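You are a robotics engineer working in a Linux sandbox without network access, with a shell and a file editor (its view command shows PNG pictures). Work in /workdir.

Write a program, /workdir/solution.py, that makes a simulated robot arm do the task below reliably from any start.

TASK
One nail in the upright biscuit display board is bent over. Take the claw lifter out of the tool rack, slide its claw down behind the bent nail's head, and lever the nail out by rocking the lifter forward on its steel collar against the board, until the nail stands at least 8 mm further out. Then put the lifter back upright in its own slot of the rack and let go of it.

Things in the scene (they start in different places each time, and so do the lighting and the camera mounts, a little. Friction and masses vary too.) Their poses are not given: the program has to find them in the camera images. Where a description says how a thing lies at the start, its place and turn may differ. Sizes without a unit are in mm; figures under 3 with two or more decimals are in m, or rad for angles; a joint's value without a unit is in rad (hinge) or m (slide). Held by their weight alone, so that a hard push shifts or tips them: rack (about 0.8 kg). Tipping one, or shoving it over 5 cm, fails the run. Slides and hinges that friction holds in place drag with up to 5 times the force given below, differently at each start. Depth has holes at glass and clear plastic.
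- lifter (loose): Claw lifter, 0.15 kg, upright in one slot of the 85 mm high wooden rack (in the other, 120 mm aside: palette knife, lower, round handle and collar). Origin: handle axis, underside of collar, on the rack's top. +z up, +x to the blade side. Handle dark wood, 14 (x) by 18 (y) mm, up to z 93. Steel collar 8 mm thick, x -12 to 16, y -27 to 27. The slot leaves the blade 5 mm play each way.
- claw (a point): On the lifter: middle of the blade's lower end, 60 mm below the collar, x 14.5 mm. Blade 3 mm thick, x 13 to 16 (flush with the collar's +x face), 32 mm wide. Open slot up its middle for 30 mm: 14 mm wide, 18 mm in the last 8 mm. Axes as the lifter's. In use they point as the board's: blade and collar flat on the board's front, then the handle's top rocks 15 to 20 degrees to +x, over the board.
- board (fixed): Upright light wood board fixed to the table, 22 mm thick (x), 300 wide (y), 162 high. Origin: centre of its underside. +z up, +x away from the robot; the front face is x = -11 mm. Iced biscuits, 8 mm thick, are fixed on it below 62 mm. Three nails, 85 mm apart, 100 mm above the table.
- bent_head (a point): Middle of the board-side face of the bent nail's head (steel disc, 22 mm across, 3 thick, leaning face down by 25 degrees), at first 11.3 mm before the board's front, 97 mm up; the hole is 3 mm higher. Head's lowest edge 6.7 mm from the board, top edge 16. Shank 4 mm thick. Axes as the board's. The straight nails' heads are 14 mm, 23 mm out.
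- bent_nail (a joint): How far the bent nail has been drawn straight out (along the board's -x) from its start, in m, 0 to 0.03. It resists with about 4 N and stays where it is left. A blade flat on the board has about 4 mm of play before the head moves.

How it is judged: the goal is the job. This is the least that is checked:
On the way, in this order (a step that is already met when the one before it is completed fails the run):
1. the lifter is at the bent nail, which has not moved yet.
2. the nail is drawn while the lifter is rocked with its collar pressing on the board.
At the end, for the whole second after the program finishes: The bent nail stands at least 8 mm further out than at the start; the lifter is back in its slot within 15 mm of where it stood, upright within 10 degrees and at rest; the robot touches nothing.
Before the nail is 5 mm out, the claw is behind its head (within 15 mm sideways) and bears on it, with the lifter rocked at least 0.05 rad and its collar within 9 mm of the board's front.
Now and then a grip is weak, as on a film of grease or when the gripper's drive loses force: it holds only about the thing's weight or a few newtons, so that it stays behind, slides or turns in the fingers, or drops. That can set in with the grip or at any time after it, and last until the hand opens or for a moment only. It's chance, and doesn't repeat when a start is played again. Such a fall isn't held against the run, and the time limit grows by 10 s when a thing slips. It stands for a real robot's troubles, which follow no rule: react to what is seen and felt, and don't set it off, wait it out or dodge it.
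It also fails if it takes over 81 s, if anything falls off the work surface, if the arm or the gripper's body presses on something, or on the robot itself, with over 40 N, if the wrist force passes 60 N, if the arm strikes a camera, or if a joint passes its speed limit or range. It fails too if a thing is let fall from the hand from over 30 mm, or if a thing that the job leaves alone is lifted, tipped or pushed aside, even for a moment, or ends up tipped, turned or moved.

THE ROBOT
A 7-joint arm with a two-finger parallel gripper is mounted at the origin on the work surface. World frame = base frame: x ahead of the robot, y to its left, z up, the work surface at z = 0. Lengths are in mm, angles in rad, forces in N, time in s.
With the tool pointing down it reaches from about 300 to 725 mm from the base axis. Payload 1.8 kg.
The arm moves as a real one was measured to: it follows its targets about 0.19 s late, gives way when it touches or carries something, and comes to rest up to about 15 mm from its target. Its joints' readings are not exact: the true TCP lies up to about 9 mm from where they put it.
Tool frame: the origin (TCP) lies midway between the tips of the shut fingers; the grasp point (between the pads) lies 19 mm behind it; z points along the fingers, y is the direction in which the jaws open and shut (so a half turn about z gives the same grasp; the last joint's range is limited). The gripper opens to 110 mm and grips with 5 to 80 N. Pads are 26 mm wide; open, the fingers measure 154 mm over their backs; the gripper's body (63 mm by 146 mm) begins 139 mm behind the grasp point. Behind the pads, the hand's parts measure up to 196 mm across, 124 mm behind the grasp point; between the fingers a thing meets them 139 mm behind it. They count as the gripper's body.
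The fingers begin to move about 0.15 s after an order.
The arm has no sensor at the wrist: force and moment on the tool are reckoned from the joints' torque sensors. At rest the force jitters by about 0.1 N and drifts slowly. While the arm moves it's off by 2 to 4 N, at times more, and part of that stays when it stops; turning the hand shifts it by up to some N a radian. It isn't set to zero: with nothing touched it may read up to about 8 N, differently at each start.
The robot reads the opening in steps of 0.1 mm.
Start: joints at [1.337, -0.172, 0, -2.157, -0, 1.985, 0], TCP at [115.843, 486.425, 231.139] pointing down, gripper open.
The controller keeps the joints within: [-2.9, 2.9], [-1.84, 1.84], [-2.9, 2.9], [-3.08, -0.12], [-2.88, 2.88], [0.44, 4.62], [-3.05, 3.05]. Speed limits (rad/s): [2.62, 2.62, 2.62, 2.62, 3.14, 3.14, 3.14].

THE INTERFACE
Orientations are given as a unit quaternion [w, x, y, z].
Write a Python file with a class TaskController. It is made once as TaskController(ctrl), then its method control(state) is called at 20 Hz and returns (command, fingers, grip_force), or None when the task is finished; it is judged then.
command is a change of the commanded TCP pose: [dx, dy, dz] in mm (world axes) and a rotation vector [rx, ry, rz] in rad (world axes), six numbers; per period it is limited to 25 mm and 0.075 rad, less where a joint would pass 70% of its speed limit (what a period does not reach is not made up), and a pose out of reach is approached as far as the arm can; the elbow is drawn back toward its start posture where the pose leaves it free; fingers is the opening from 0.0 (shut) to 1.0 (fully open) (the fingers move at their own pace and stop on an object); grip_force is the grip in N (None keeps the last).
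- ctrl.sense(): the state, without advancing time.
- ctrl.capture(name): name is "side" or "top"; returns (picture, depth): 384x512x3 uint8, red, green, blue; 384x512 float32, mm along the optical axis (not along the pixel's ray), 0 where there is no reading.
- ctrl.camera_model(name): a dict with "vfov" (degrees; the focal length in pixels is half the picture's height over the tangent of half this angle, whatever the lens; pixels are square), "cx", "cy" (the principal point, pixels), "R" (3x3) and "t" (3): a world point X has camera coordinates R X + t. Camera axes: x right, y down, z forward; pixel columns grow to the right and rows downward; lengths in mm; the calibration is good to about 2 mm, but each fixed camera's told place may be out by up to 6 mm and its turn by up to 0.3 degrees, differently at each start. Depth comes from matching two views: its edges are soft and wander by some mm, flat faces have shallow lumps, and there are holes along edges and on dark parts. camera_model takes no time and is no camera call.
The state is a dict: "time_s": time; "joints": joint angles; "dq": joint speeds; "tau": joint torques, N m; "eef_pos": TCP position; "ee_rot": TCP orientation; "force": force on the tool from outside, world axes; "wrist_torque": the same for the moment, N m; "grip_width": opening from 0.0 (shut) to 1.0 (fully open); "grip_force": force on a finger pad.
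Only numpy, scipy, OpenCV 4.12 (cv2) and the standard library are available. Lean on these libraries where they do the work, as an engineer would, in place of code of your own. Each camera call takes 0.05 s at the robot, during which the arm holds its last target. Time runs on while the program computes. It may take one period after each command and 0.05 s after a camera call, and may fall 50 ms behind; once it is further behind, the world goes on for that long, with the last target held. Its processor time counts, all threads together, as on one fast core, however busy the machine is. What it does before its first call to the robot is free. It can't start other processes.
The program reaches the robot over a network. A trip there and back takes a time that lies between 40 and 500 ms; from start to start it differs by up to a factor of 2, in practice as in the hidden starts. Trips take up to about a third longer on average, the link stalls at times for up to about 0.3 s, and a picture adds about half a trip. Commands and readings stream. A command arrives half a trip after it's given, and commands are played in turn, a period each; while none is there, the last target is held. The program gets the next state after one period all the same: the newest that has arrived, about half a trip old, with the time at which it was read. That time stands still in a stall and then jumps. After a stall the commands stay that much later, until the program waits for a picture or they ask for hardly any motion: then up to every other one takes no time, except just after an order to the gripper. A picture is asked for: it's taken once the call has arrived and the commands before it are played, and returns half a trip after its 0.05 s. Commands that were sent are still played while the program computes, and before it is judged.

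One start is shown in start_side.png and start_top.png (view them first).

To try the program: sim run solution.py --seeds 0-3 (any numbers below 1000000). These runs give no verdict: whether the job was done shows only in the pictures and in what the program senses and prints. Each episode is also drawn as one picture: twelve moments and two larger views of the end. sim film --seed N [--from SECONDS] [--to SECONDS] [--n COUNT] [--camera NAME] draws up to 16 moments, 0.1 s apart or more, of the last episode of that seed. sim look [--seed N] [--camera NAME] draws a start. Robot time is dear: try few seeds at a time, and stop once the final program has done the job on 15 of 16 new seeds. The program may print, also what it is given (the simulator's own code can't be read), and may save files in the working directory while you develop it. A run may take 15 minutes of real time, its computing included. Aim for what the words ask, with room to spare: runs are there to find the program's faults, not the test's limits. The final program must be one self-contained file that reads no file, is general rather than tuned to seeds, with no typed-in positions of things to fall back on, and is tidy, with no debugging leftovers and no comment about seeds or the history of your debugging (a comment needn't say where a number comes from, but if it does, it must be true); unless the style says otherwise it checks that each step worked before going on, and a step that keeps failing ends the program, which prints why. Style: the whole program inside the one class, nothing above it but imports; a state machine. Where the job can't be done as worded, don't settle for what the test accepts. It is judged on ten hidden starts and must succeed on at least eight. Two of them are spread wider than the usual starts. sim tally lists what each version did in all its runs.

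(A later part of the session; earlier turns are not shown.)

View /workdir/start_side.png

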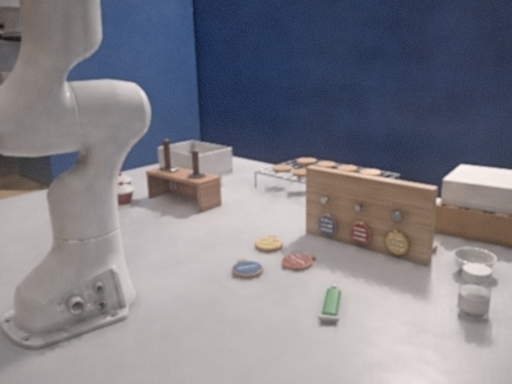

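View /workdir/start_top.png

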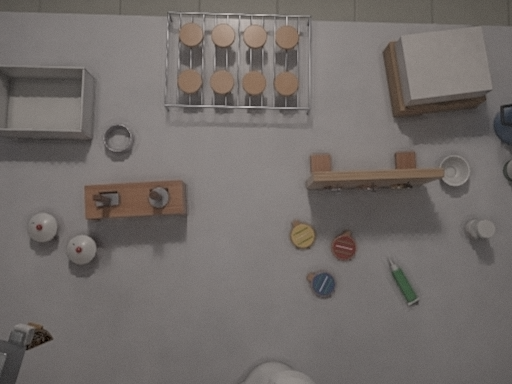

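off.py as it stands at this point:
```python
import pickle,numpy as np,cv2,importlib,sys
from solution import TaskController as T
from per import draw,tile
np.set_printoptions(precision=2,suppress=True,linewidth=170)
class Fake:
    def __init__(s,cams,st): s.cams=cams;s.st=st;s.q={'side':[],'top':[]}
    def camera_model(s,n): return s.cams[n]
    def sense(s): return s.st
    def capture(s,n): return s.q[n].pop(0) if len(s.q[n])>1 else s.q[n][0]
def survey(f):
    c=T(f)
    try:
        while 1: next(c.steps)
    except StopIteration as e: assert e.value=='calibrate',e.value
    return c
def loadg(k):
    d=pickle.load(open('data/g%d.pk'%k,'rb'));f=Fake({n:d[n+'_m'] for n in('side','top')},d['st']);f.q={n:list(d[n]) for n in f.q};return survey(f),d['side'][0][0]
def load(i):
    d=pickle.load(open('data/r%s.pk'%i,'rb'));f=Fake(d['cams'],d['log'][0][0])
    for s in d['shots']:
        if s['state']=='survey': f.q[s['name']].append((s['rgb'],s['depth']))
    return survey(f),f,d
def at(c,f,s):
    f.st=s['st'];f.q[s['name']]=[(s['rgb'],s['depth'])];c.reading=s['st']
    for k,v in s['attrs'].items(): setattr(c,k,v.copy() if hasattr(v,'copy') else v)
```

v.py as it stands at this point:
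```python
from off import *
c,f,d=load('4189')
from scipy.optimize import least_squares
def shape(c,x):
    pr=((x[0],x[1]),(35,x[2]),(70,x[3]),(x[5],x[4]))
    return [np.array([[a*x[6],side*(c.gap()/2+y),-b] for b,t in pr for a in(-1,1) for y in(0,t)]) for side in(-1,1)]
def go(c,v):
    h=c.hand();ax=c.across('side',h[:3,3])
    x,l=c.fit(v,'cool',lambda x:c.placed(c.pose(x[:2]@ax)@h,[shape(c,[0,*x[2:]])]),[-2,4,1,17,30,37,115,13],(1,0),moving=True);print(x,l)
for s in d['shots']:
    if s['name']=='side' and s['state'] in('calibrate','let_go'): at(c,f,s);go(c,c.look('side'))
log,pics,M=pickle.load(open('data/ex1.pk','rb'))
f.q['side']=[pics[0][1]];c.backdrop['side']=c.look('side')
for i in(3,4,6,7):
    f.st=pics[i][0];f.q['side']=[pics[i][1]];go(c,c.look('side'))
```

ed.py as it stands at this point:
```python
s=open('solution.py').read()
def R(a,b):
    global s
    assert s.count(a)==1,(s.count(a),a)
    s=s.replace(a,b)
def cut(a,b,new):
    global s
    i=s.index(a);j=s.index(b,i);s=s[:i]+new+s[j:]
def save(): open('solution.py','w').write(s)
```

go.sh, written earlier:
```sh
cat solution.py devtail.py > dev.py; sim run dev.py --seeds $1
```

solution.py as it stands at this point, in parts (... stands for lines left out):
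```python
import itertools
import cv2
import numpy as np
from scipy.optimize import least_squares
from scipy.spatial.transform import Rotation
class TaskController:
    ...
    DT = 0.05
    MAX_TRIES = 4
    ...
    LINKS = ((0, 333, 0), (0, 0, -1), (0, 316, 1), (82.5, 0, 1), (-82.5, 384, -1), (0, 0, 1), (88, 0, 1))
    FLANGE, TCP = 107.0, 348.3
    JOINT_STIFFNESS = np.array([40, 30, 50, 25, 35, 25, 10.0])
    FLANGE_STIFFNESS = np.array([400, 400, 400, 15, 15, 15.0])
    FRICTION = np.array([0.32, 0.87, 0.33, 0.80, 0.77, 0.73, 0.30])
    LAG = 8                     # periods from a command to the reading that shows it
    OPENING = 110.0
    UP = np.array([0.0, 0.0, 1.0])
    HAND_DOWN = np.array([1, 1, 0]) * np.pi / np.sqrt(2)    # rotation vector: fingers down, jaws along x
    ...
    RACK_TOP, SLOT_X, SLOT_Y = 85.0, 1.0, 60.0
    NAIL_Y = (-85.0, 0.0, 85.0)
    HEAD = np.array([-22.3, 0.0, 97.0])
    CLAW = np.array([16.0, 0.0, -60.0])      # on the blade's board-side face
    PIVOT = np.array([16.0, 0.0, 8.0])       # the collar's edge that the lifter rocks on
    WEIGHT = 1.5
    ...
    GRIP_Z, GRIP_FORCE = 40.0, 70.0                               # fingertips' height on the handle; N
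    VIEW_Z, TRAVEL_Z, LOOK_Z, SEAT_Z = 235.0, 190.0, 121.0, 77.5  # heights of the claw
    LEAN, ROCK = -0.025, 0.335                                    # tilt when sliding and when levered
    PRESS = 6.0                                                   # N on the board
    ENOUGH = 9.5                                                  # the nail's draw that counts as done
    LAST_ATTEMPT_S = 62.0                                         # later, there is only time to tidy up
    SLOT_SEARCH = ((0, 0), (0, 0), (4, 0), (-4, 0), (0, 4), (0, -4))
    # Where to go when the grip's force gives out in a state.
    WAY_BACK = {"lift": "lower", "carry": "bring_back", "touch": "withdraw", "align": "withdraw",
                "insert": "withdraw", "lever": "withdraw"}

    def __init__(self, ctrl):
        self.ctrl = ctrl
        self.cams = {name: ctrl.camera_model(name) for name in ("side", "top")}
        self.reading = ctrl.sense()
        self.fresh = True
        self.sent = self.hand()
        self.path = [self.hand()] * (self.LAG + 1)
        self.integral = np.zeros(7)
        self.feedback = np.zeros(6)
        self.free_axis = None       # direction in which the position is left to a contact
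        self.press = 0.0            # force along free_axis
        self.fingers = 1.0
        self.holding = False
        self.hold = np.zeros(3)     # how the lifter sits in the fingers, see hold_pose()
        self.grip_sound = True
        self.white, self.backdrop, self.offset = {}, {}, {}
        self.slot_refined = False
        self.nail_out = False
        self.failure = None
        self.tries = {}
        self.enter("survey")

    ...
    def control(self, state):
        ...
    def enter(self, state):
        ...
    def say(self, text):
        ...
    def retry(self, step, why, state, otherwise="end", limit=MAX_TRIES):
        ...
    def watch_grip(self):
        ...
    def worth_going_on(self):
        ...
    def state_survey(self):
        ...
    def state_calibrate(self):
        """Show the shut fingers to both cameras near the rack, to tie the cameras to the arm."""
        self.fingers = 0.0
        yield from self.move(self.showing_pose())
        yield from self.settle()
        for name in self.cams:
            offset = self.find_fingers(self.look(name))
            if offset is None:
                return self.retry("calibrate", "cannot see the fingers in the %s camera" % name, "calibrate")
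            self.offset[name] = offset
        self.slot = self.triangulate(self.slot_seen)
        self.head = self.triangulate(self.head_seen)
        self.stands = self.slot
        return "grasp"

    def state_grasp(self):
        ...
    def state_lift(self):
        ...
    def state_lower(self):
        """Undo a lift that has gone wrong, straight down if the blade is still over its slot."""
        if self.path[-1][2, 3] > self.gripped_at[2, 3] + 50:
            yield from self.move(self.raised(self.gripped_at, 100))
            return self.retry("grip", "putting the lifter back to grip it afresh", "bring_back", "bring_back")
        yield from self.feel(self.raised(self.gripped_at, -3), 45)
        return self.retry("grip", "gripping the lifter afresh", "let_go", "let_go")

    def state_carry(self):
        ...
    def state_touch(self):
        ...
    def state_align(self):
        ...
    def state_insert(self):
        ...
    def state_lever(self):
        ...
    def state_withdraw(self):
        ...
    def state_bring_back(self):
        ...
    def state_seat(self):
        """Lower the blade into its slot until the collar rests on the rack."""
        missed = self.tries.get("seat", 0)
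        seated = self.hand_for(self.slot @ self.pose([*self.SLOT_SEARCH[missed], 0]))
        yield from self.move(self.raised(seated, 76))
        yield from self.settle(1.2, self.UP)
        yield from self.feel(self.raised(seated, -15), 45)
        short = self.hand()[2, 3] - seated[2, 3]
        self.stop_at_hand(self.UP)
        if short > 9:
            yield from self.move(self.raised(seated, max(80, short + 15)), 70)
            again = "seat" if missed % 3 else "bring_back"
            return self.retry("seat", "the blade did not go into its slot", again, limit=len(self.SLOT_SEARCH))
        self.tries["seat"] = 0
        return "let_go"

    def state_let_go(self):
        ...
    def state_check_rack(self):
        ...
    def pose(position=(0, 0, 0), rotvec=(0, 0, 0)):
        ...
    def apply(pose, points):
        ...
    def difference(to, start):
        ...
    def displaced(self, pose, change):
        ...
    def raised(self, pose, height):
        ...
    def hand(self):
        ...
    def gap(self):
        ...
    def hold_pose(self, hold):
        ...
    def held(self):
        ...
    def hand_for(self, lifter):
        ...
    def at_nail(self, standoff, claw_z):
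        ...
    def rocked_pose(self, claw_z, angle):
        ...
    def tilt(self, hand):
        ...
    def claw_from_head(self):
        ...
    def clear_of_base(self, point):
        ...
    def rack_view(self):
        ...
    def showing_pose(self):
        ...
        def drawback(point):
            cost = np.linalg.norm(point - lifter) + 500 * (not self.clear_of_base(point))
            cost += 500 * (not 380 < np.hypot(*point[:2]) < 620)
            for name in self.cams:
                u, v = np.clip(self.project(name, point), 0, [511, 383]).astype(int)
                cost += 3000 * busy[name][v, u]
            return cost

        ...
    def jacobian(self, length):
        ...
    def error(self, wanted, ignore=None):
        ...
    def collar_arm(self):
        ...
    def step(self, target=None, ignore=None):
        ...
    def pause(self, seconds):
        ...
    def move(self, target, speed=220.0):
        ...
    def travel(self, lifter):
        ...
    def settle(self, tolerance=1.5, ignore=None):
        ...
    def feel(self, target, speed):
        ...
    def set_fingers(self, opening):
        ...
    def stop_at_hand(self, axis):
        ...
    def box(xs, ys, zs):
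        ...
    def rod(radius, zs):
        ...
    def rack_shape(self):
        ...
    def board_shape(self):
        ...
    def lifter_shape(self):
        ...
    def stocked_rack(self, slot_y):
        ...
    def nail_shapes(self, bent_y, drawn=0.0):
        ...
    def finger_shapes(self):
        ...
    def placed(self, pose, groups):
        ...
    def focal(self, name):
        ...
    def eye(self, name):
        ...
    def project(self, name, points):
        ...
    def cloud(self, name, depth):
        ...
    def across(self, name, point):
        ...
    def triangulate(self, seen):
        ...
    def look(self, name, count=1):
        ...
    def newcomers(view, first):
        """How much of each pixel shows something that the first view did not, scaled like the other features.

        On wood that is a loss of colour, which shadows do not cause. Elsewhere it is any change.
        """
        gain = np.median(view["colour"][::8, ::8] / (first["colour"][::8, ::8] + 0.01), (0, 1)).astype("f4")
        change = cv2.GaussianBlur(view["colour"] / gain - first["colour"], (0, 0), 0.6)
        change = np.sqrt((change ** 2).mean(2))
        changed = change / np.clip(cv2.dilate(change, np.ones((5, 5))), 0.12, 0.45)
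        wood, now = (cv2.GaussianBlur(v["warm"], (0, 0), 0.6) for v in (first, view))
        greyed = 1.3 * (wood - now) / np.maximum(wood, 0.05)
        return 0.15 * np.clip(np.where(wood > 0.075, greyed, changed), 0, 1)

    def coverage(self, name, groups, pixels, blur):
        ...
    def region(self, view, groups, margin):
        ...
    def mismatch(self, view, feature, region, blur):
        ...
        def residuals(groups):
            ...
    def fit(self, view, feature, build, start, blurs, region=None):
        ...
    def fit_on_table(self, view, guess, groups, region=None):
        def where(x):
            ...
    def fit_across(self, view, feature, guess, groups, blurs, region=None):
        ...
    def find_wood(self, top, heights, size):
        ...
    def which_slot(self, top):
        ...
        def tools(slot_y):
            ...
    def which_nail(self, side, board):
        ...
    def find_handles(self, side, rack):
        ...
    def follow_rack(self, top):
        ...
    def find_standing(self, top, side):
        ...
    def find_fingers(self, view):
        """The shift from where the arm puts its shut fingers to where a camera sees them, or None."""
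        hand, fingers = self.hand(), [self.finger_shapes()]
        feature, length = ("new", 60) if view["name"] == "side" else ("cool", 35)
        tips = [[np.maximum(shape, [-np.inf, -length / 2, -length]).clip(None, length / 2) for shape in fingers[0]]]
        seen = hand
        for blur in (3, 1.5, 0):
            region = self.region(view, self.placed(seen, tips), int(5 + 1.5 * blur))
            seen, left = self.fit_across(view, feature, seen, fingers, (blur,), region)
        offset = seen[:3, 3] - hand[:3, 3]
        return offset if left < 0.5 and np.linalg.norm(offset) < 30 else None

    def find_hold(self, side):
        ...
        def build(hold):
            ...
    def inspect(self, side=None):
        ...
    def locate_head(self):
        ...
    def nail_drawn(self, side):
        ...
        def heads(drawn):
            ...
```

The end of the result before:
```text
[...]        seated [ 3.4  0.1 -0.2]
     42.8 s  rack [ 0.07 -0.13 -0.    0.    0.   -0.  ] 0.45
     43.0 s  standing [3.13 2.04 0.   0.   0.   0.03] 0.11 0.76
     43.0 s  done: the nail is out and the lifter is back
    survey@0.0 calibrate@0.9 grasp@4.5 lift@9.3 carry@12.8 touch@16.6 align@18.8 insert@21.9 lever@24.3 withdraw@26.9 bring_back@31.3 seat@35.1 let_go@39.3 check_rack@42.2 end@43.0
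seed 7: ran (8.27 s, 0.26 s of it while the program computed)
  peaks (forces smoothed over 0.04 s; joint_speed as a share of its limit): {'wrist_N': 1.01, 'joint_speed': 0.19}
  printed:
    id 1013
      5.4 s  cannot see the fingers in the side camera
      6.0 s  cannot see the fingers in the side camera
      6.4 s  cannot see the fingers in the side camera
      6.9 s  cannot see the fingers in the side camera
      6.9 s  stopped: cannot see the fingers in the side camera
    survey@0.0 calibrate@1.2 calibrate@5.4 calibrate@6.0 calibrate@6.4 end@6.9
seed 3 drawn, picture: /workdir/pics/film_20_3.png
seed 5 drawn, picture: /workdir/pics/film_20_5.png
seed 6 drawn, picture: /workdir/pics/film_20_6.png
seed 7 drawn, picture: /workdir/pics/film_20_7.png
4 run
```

```bash
cd /workdir; cat > v.py <<'E'
from off import *
A=[]
for i in ('1013','5922','0890','1552','5477','3540','5184'):
    c,f,d=load(i)
    s=[s for s in d['shots'] if s['state']=='calibrate' and s['name']=='side'][0]
    at(c,f,s);v=c.look('side');o=c.fit_across
    def fa(*a,**k):
        r=o(*a,**k);print(round(r[1],2),(r[0]-c.hand())[:3,3],end=' ');return r
    c.fit_across=fa;c.find_fingers(v);print()
    G=c.placed(c.hand(),[c.finger_shapes()]);A+=[draw(c.cams['side'],s['rgb'],G,4,20),draw(c.cams['side'],v['new'],G,4,20)]
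    c.offset={'side':np.zeros(3)};c.slot=c.slot_seen['side'];c.find_standing(c.backdrop['top'],c.backdrop['side'])
tile('a.png',A,6)
E
OMP_NUM_THREADS=1 python3 v.py
```

View /workdir/a.png

```text
0.15 [-9.12  9.18  1.78] 0.33 [-9.36  8.26 -3.18] 0.56 [-8.3   6.   -8.46] 
  5.4 s  standing [1.17 0.7  0.   0.   0.   0.  ] 0.31 0.85
0.05 [-6.01  5.05 -1.79] 0.07 [-5.7   3.82 -6.74] 0.12 [-5.4   3.26 -8.16] 
  4.6 s  standing [1.47 1.58 0.   0.   0.   0.  ] 0.38 0.98
0.07 [-7.99  7.67  1.11] 0.12 [-7.81  6.67 -2.84] 0.23 [-8.21  6.8  -3.93] 
  5.7 s  standing [ 0.73  1.32  0.    0.    0.   -0.  ] 0.23 0.83
0.07 [-8.06  7.19  3.07] 0.1 [-7.53  6.1  -0.33] 0.19 [-6.83  5.19 -2.07] 
  4.3 s  standing [-1.02  0.48  0.    0.    0.    0.04] 0.14 1.00
0.05 [-3.23  2.93 -2.09] 0.07 [-2.94  1.21 -7.88] 0.11 [ -2.98   0.7  -10.06] 
  6.1 s  standing [-0.4   0.01  0.    0.    0.    0.01] 0.21 0.82
0.06 [-7.23  7.4   3.05] 0.1 [-6.85  5.96 -1.6 ] 0.2 [-7.09  5.81 -3.09] 
  4.8 s  standing [0.63 2.84 0.   0.   0.   0.  ] 0.34 0.73
0.02 [-6.71  7.01 -1.55] 0.03 [-6.12  5.2  -6.04] 0.06 [-5.84  4.4  -7.96] 
  5.7 s  standing [0.79 0.12 0.   0.   0.   0.02] 0.11 0.85
```

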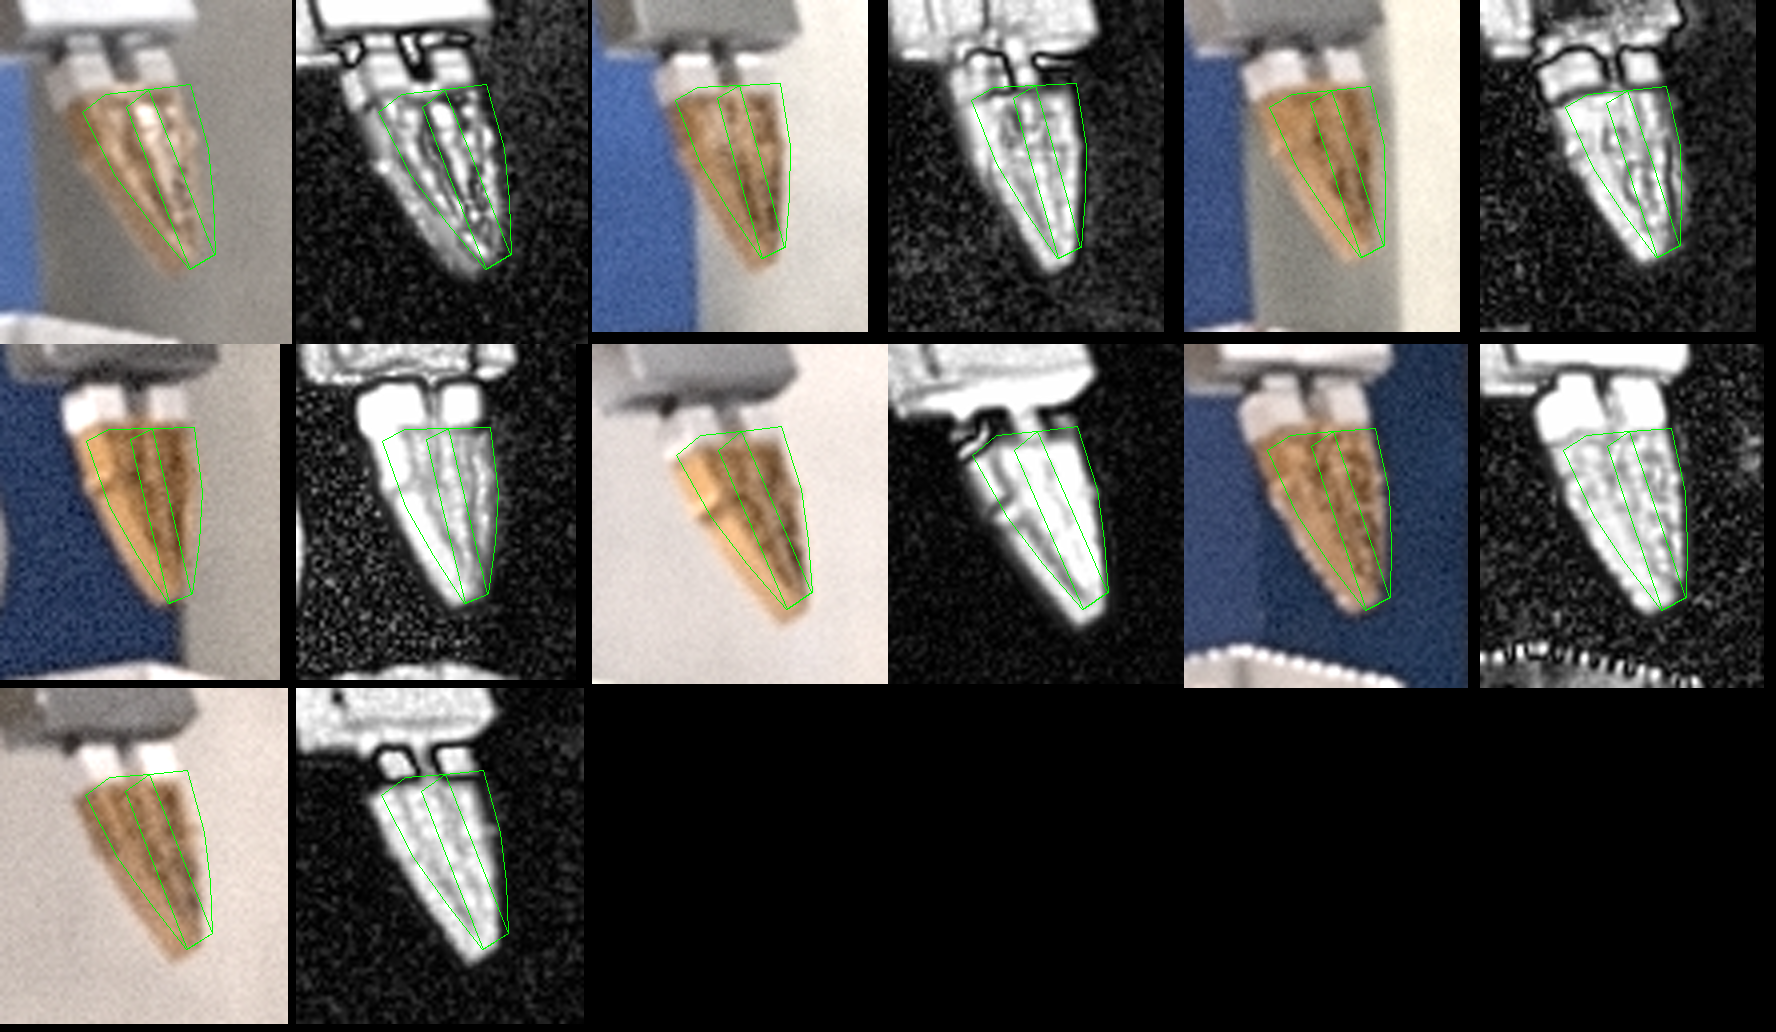

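```bash
cd /workdir; python3 - <<'E'
from ed import *
R("        change = np.sqrt((change ** 2).mean(2))\n","        change = np.hypot(change.mean(2), 1.3 * (change[..., 0] - change[..., 2]))\n")
R("return offset if left < 0.5 and","return offset if left < 0.6 and")
R("self.raised(seated, -15), 45","self.raised(seated, -9), 45")
R("        yield from self.move(self.showing_pose())\n","        self.shown_at.append(self.showing_pose())\n        yield from self.move(self.shown_at[-1])\n")
R("        self.slot_refined = False\n","        self.shown_at = []\n        self.slot_refined = False\n")
R("            cost += 500 * (not 380","            cost += sum(500 for tried in self.shown_at if np.linalg.norm(point - tried[:3, 3]) < 70)\n            cost += 500 * (not 380")
save()
E
export OMP_NUM_THREADS=1; python3 v.py | grep -v standing; cat > v4.py <<'E'
from off import *
for i in sys.argv[1:]:
    c,f,d=load(i);print(i)
    for s in d['shots']:
        if s['name']=='side' and s['state'] in('lift','carry','align','withdraw','bring_back'):
            at(c,f,s);c.find_hold(c.look('side'))
E
python3 v4.py 5922 0890 1552 | sed 's/np.int64//g'; sh go.sh 7-14 | sed 's/np.int64//g' | grep -v drawn,
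```

```text
0.09 [-8.96  8.68  0.33] 0.15 [-8.53  7.25 -4.05] 0.23 [-7.95  6.05 -6.77] 
0.05 [-6.34  5.28 -2.16] 0.05 [-5.93  4.   -6.83] 0.06 [-5.63  3.45 -8.25] 
0.07 [-6.28  6.69  4.  ] 0.09 [-6.18  5.75 -0.09] 0.13 [-6.69  6.02 -1.03] 
0.06 [-7.59  6.55  1.78] 0.07 [-7.59  5.71 -2.49] 0.09 [-7.76  5.42 -4.61] 
0.04 [-4.03  3.59 -2.86] 0.03 [-3.34  1.76 -7.38] 0.03 [-3.01  0.94 -9.23] 
0.07 [-6.24  6.28  2.17] 0.1 [-6.02  4.71 -3.53] 0.15 [-5.91  3.73 -7.11] 
0.03 [-6.63  6.9  -1.64] 0.03 [-6.05  5.16 -5.9 ] 0.05 [-5.82  4.45 -7.66] 
5922
 12.9 s  hold [(10), (0), -8] [3.9 0.3 0.8] 0.33 19.7
 16.9 s  hold [(2), (0), 0] [ 2.1 -1.3  0.5] 0.23 33.4
 19.2 s  hold [(2), (0), 0] [ 2.8 -1.5  1. ] 0.25 28.4
 28.9 s  hold [(2), (0), 0] [ 2.7 -1.4  0.6] 0.24 32.7
 29.1 s  hold [(2), (0), 0] [ 2.8 -1.1  0.4] 0.24 32.9
 33.5 s  hold [(10), (0), -8] [ 3.6 -0.5  1.4] 0.35 19.2
0890
 13.5 s  hold [(0), (0), 0] [ 1.3 -0.7 -0.8] 0.40 14.7
 17.6 s  hold [(-2), (0), 0] [-3.7 -1.4  2.1] 0.24 29.2
 20.0 s  hold [(-6), (2), 8] [-2.4 -0.3  2.1] 0.21 30.9
 21.2 s  hold [(-6), (2), 8] [-2.5 -0.3  2.5] 0.22 29.4
 30.0 s  hold [(-2), (0), 0] [-2.7 -0.9  1.7] 0.21 29.3
 30.2 s  hold [(-2), (0), 0] [-2.9 -0.8  1.8] 0.21 29.1
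 34.6 s  hold [(0), (0), 0] [ 0.4 -1.   0.8] 0.53 15.4
1552
 12.8 s  hold [(8), (0), -8] [ 4.   0.1 -0.8] 0.12 30.7
 16.6 s  hold [(2), (0), 0] [ 3.7 -0.5 -0.4] 0.22 40.4
 19.1 s  hold [(4), (0), 0] [ 3.1 -1.1  1.9] 0.30 32.6
 21.6 s  hold [(4), (0), 0] [3.7 0.  2.1] 0.25 38.6
 30.8 s  hold [(4), (0), 0] [ 3.8 -1.2  0.6] 0.21 39.6
 31.0 s  hold [(4), (0), 0] [ 3.8 -1.3  0.7] 0.20 39.0
 35.1 s  hold [(10), (0), -8] [ 4.7 -0.1  0. ] 0.13 33.0
seed 7: ran (47.42 s, 0.72 s of it while the program computed)
  peaks (forces smoothed over 0.04 s; joint_speed as a share of its limit): {'wrist_N': 8.91, 'joint_speed': 0.3}
  printed:
    id 1013
     14.6 s  hold [(2), (-2), 0] [ 1.1 -3.4  0.9] 0.41 9.6
     18.3 s  hold [(2), (-2), 0] [ 1.3 -2.9  0.2] 0.24 41.5
     20.7 s  hold [(2), (0), 0] [ 0.6 -0.7  1.3] 0.20 40.9
     23.0 s  hold [(2), (-2), 0] [ 2.  -1.8  0.5] 0.22 38.2
       inserted [ 11.6  -1.1 -18.2]
       tilt 0.334 claw [ -9.4  -0.6 -12.8]
     32.8 s  the nail stands 13.0 mm further out
     33.1 s  rack [-0.06 -0.14  0.    0.    0.    0.  ] 0.36
     33.1 s  hold [(2), (-2), 0] [ 1.9 -2.5 -0.5] 0.35 39.5
     37.0 s  hold [(2), (-2), 0] [ 0.9 -2.4  0.7] 0.40 14.4
       seated [ 1.5  0.8 -1.2]
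     45.7 s  rack [-0.04 -0.    0.    0.    0.    0.  ] 0.45
     46.0 s  standing [ 2.97  1.59  0.    0.    0.   -0.  ] 0.22 0.81
     46.0 s  done: the nail is out and the lifter is back
    survey@0.0 calibrate@1.2 grasp@6.1 lift@10.6 carry@14.6 touch@18.3 align@20.4 insert@23.6 lever@26.1 withdraw@28.6 bring_back@33.1 seat@37.0 let_go@42.1 check_rack@45.0 end@46.0
seed 8: ran (77.31 s, 0.61 s of it while the program computed)
  peaks (forces smoothed over 0.04 s; joint_speed as a share of its limit): {'wrist_N': 10.07, 'joint_speed': 0.32}
  printed:
    id 1189
     13.5 s  hold [(2), (50), 0] [ 1.9 65.1 -0.3] 0.71 34.7
     13.5 s  cannot make out the lifter in the fingers
     13.5 s  the lifter did not come up cleanly
       seated [ 0.8 -0.2  0.1]
     22.1 s  rack [ 0.04 -0.04  0.    0.    0.   -0.  ] 0.45
     22.4 s  standing [ 1.75 -0.13  0.    0.    0.   -0.01] 0.11 0.99
     31.1 s  hold [(4), (50), 0] [ 2.7 65.8 -1.2] 0.73 34.1
     31.1 s  cannot make out the lifter in the fingers
     31.1 s  the lifter did not come up cleanly
       seated [ 0.8 -0.1 -0.6]
     40.1 s  rack [-0.   -0.04  0.    0.    0.   -0.  ] 0.45
     40.3 s  standing [0.65 0.82 0.   0.   0.   0.01] 0.12 1.00
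     49.0 s  hold [(2), (50), 0] [ 1.7 63.9 -2. ] 0.73 34.3
     49.0 s  cannot make out the lifter in the fingers
     49.0 s  the lifter did not come up cleanly
       seated [ 0.7 -0.1 -0.4]
     57.8 s  rack [-0.02 -0.01  0.    0.    0.   -0.  ] 0.45
     58.0 s  standing [ 0.48  1.06  0.    0.    0.   -0.02] 0.15 1.00
     66.7 s  hold [(2), (50), 0] [ 0.4 66.5 -6.1] 0.73 33.8
     66.7 s  cannot make out the lifter in the fingers
     66.7 s  the lifter did not come up cleanly
       seated [ 0.6 -0.  -0.3]
     75.6 s  rack [ 0.07 -0.01  0.    0.    0.   -0.  ] 0.45
     75.8 s  standing [0.21 1.08 0.   0.   0.   0.01] 0.13 1.00
     75.8 s  stopped: the lifter did not come up cleanly
    survey@0.0 calibrate@1.1 grasp@4.9 lift@9.5 seat@13.5 let_go@18.7 check_rack@21.6 grasp@22.4 lift@27.3 seat@31.1 let_go@36.5 check_rack@39.5 grasp@40.3 lift@45.4 seat@49.0 let_go@54.1 check_rack@57.1 grasp@58.0 lift@63.0 seat@66.7 let_go@72.1 check_rack@75.1 end@75.8
seed 9: ran (44.18 s, 0.71 s of it while the program computed)
  peaks (forces smoothed over 0.04 s; joint_speed as a share of its limit): {'wrist_N': 7.51, 'joint_speed': 0.26}
  printed:
    id 1021
     13.7 s  hold [(10), (-2), 0] [ 7.6 -3.2  1.4] 0.13 37.5
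     16.7 s  hold [(10), (2), -8] [ 6.2 -0.2  2. ] 0.19 39.9
     19.2 s  hold [(6), (0), 0] [ 5.5 -2.1  2.4] 0.21 37.1
       inserted [ 11.7  -0.9 -18.2]
       tilt 0.335 claw [ -7.9  -0.4 -13.8]
     28.7 s  the nail stands 13.8 mm further out
     29.1 s  rack [ 0.06 -0.21  0.    0.    0.   -0.  ] 0.48
     29.1 s  hold [(12), (-2), -8] [ 5.1 -1.6  2.6] 0.24 39.0
     32.9 s  hold [(4), (-2), 0] [ 3.4 -3.1  2.5] 0.12 34.1
       seated [1.4 0.2 3.2]
     42.5 s  rack [ 0.09  0.07 -0.    0.    0.   -0.  ] 0.60
     42.7 s  standing [ 1.79 -1.88  0.    0.    0.   -0.03] 0.49 0.52
     42.7 s  done: the nail is out and the lifter is back
    survey@0.0 calibrate@1.3 grasp@5.4 lift@9.4 carry@13.7 touch@16.7 align@18.9 insert@19.5 lever@22.0 withdraw@24.4 bring_back@29.1 seat@32.9 let_go@38.7 check_rack@41.8 end@42.7
seed 10: ran (44.42 s, 0.69 s of it while the program computed)
  peaks (forces smoothed over 0.04 s; joint_speed as a share of its limit): {'wrist_N': 7.54, 'joint_speed': 0.41}
  printed:
    id 6132
     13.2 s  hold [(2), (0), 0] [ 1.7 -0.4  1.8] 0.13 28.9
     16.9 s  hold [(2), (2), 8] [4.7 1.6 5.2] 0.24 35.6
     19.4 s  hold [(2), (2), 8] [0.5 2.4 9.8] 0.38 25.0
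       inserted [ 12.   -0.4 -17.9]
       tilt 0.332 claw [-10.8  -0.5 -15.2]
     30.2 s  the nail stands 14.2 mm further out
     30.6 s  rack [ 0.89 -0.12  0.    0.    0.   -0.  ] 0.37
     30.6 s  hold [(0), (2), 8] [2.4 0.8 3.9] 0.19 40.7
     35.0 s  hold [(-2), (0), 8] [-0.2 -0.7  2.8] 0.11 28.0
       seated [1.4 0.2 0.9]
     42.8 s  rack [ 0.55 -0.05  0.    0.    0.    0.  ] 0.51
     43.0 s  standing [0.96 2.42 0.   0.   0.   0.03] 0.14 0.70
     43.0 s  done: the nail is out and the lifter is back
    survey@0.0 calibrate@1.1 grasp@4.7 lift@9.7 carry@13.2 touch@16.9 align@19.2 insert@21.1 lever@23.5 withdraw@26.0 bring_back@30.6 seat@35.0 let_go@39.3 check_rack@42.2 end@43.0
seed 11: ran (67.78 s, 1.33 s of it while the program computed)
  peaks (forces smoothed over 0.04 s; joint_speed as a share of its limit): {'wrist_N': 40.54, 'joint_speed': 0.33}
  printed:
    id 5861
     13.0 s  hold [(10), (0), -8] [4.4 0.3 2.5] 0.11 30.9
     16.6 s  hold [(12), (2), 0] [10.2  0.7  2.3] 0.23 24.9
     19.2 s  hold [(8), (2), 8] [6.9 1.6 8.3] 0.31 20.3
     20.8 s  hold [(2), (-2), 16] [ 6.  -0.4  7.6] 0.33 19.3
     24.7 s  the claw did not go behind the head
       tilt -0.032 claw [12.1  0.5  9.5]
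     28.5 s  the nail stands 0.0 mm further out
     28.8 s  rack [0.23 0.76 0.   0.   0.   0.  ] 0.37
     28.8 s  hold [(8), (0), 0] [6.6 0.7 4. ] 0.23 22.9
     28.8 s  the nail is not far enough out
     31.3 s  hold [(4), (2), 16] [7.5 3.5 2.7] 0.34 15.2
       inserted [ 11.4  -0.  -18.8]
       tilt 0.331 claw [-11.9  -1.1 -15.3]
     40.7 s  the nail stands 0.2 mm further out
     41.0 s  rack [0.34 0.74 0.   0.   0.   0.  ] 0.38
     41.0 s  hold [(8), (0), 0] [ 7.  -1.5  3.2] 0.20 24.4
     41.0 s  the nail is not far enough out
     43.5 s  hold [(8), (2), 8] [8.4 3.  3.4] 0.31 17.9
       inserted [ 11.5   1.3 -18.6]
       tilt 0.332 claw [-11.7  -1.3 -14.9]
     53.5 s  the nail stands 0.0 mm further out
     54.0 s  rack [ 0.28  0.81  0.    0.    0.   -0.  ] 0.38
     54.0 s  hold [(4), (0), 8] [ 6.5 -2.2  3.2] 0.25 21.4
     54.0 s  the nail is not far enough out
     57.4 s  hold [(12), (0), -8] [4.8 0.1 2.6] 0.10 30.1
       seated [0.8 1.3 0.6]
     65.5 s  rack [-0.08  0.06  0.    0.    0.   -0.  ] 0.49
     65.7 s  standing [ 1.94  2.67  0.    0.    0.   -0.03] 0.21 0.12
     65.7 s  the lifter does not stand in its slot
     66.2 s  rack [ 0.02  0.33  0.    0.    0.   -0.  ] 0.49
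     66.3 s  standing [ 2.14  2.67  0.    0.    0.   -0.02] 0.20 0.26
     66.3 s  the lifter does not stand in its slot
     66.3 s  stopped: the lifter does not stand in its slot
    survey@0.0 calibrate@1.0 grasp@4.6 lift@9.1 carry@13.0 touch@16.6 align@19.1 insert@21.1 withdraw@24.7 touch@28.8 align@31.1 insert@31.9 lever@34.2 withdraw@36.7 touch@41.0 align@43.3 insert@44.6 lever@47.0 withdraw@49.4 bring_back@54.0 seat@57.4 let_go@62.0 check_rack@64.9 check_rack@65.7 end@66.3
seed 12: ran (67.08 s, 1.16 s of it while the program computed)
  peaks (forces smoothed over 0.04 s; joint_speed as a share of its limit): {'wrist_N': 9.01, 'joint_speed': 0.41}
  printed:
    id 1785
     13.1 s  hold [(8), (0), -8] [ 2.8  0.5 -1.3] 0.26 22.7
     16.0 s  hold [(-6), (2), 8] [0.5 1.  3.5] 0.24 18.7
     18.6 s  hold [(0), (2), 8] [0.5 2.1 3.8] 0.28 15.6
       inserted [ 11.4  -0.5 -18.5]
       tilt 0.334 claw [-11.6   0.1 -16.1]
     28.1 s  the nail stands 0.0 mm further out
     28.5 s  rack [-0.02 -0.72  0.    0.    0.   -0.  ] 0.42
     28.5 s  hold [(0), (2), 0] [-0.2  1.5  2.9] 0.27 16.8
     28.5 s  the nail is not far enough out
     31.2 s  hold [(0), (2), 8] [0.7 2.  3.7] 0.29 16.5
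       inserted [ 11.2   0.4 -19.4]
       tilt 0.338 claw [-11.8  -0.2 -16.5]
     40.5 s  the nail stands 0.0 mm further out
     40.8 s  rack [-0.08 -0.7   0.    0.    0.   -0.  ] 0.42
     40.8 s  hold [(0), (2), 0] [-0.1  1.8  2.2] 0.30 16.8
     40.8 s  the nail is not far enough out
     43.5 s  hold [(0), (2), 8] [0.2 2.1 4. ] 0.29 16.8
       inserted [ 11.4   0.6 -18.1]
       tilt 0.337 claw [-11.6   0.3 -15.9]
     54.1 s  the nail stands 0.0 mm further out
     54.4 s  rack [-0.1  -0.45  0.    0.    0.   -0.  ] 0.41
     54.4 s  hold [(0), (2), 0] [-2.   1.4  2.4] 0.28 18.3
     54.4 s  the nail is not far enough out
     57.5 s  hold [(8), (2), -8] [ 3.3  0.8 -2. ] 0.23 23.0
       seated [ 1.   0.9 -0. ]
     65.4 s  rack [-0.   -0.37  0.    0.    0.    0.  ] 0.49
     65.6 s  standing [1.46 0.94 0.   0.   0.   0.02] 0.14 0.85
     65.6 s  stopped: the nail is not far enough out
    survey@0.0 calibrate@1.2 grasp@5.1 lift@9.5 carry@13.1 touch@16.0 align@18.4 insert@19.2 lever@21.6 withdraw@24.0 touch@28.5 align@30.9 insert@31.7 lever@33.7 withdraw@36.1 touch@40.8 align@43.2 insert@45.7 lever@48.1 withdraw@50.4 bring_back@54.4 seat@57.5 let_go@61.9 check_rack@64.8 end@65.6
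seed 13: ran (43.47 s, 0.71 s of it while the program computed)
  peaks (forces smoothed over 0.04 s; joint_speed as a share of its limit): {'wrist_N': 7.85, 'joint_speed': 0.3}
  printed:
    id 8898
     13.1 s  hold [(10), (-2), -8] [ 4.3 -3.7 -0.2] 0.26 20.3
     16.7 s  hold [(6), (-2), 0] [ 4.  -1.2  4.2] 0.26 26.9
     19.2 s  hold [(0), (0), 8] [ 2.5 -2.   4.4] 0.22 27.6
       inserted [ 11.6   0.2 -17.7]
       tilt 0.343 claw [-11.7  -1.1 -13.5]
     29.1 s  the nail stands 12.8 mm further out
     29.5 s  rack [-0.17 -0.08  0.    0.    0.   -0.  ] 0.45
     29.5 s  hold [(0), (-2), 8] [ 1.8 -1.8  4.3] 0.35 24.3
     33.6 s  hold [(10), (-4), -8] [ 3.4 -2.6  1.3] 0.33 18.4
       seated [ 1.  -0.8 -0.9]
     41.7 s  rack [-0.14 -0.38  0.    0.    0.   -0.  ] 0.59
     42.0 s  standing [2.33 3.45 0.   0.   0.   0.01] 0.13 0.67
     42.0 s  done: the nail is out and the lifter is back
    survey@0.0 calibrate@1.3 grasp@5.3 lift@9.6 carry@13.1 touch@16.7 align@18.9 insert@19.5 lever@21.9 withdraw@24.4 bring_back@29.5 seat@33.6 let_go@38.0 check_rack@41.0 end@42.0
seed 14: ran (50.98 s, 0.72 s of it while the program computed)
  peaks (forces smoothed over 0.04 s; joint_speed as a share of its limit): {'wrist_N': 14.69, 'joint_speed': 0.31}
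  printed:
    id 3737
     13.6 s  hold [(12), (0), -8] [ 6.3 -0.9  2.2] 0.12 33.5
     16.8 s  hold [(6), (0), 0] [ 5.5 -1.   0.8] 0.30 30.9
     19.1 s  hold [(6), (0), 0] [ 5.8 -1.5  0.5] 0.21 34.4
       inserted [ 11.6  -0.5 -18.1]
       tilt 0.334 claw [ -6.9  -0.5 -13.9]
     28.5 s  the nail stands 13.0 mm further out
     28.8 s  rack [-0.2   0.33 -0.    0.    0.    0.  ] 0.44
     28.8 s  hold [(6), (0), 0] [ 5.7 -0.7 -0. ] 0.38 27.1
     32.4 s  hold [(12), (0), -8] [ 6.2 -0.8  1.9] 0.12 33.3
     37.4 s  the blade did not go into its slot
     41.0 s  hold [(10), (0), -8] [ 4.9 -0.9  2. ] 0.13 32.1
       seated [1.6 0.7 1.4]
     49.3 s  rack [ 0.14  0.18  0.    0.    0.   -0.  ] 0.57
     49.6 s  standing [ 1.31 -4.8   0.    0.    0.   -0.  ] 0.30 0.38
     49.6 s  done: the nail is out and the lifter is back
    survey@0.0 calibrate@1.2 grasp@4.8 lift@9.4 carry@13.6 touch@16.8 align@18.9 insert@19.4 lever@21.9 withdraw@24.4 bring_back@28.8 seat@32.4 bring_back@37.4 seat@41.0 let_go@45.8 check_rack@48.8 end@49.6
8 run
```

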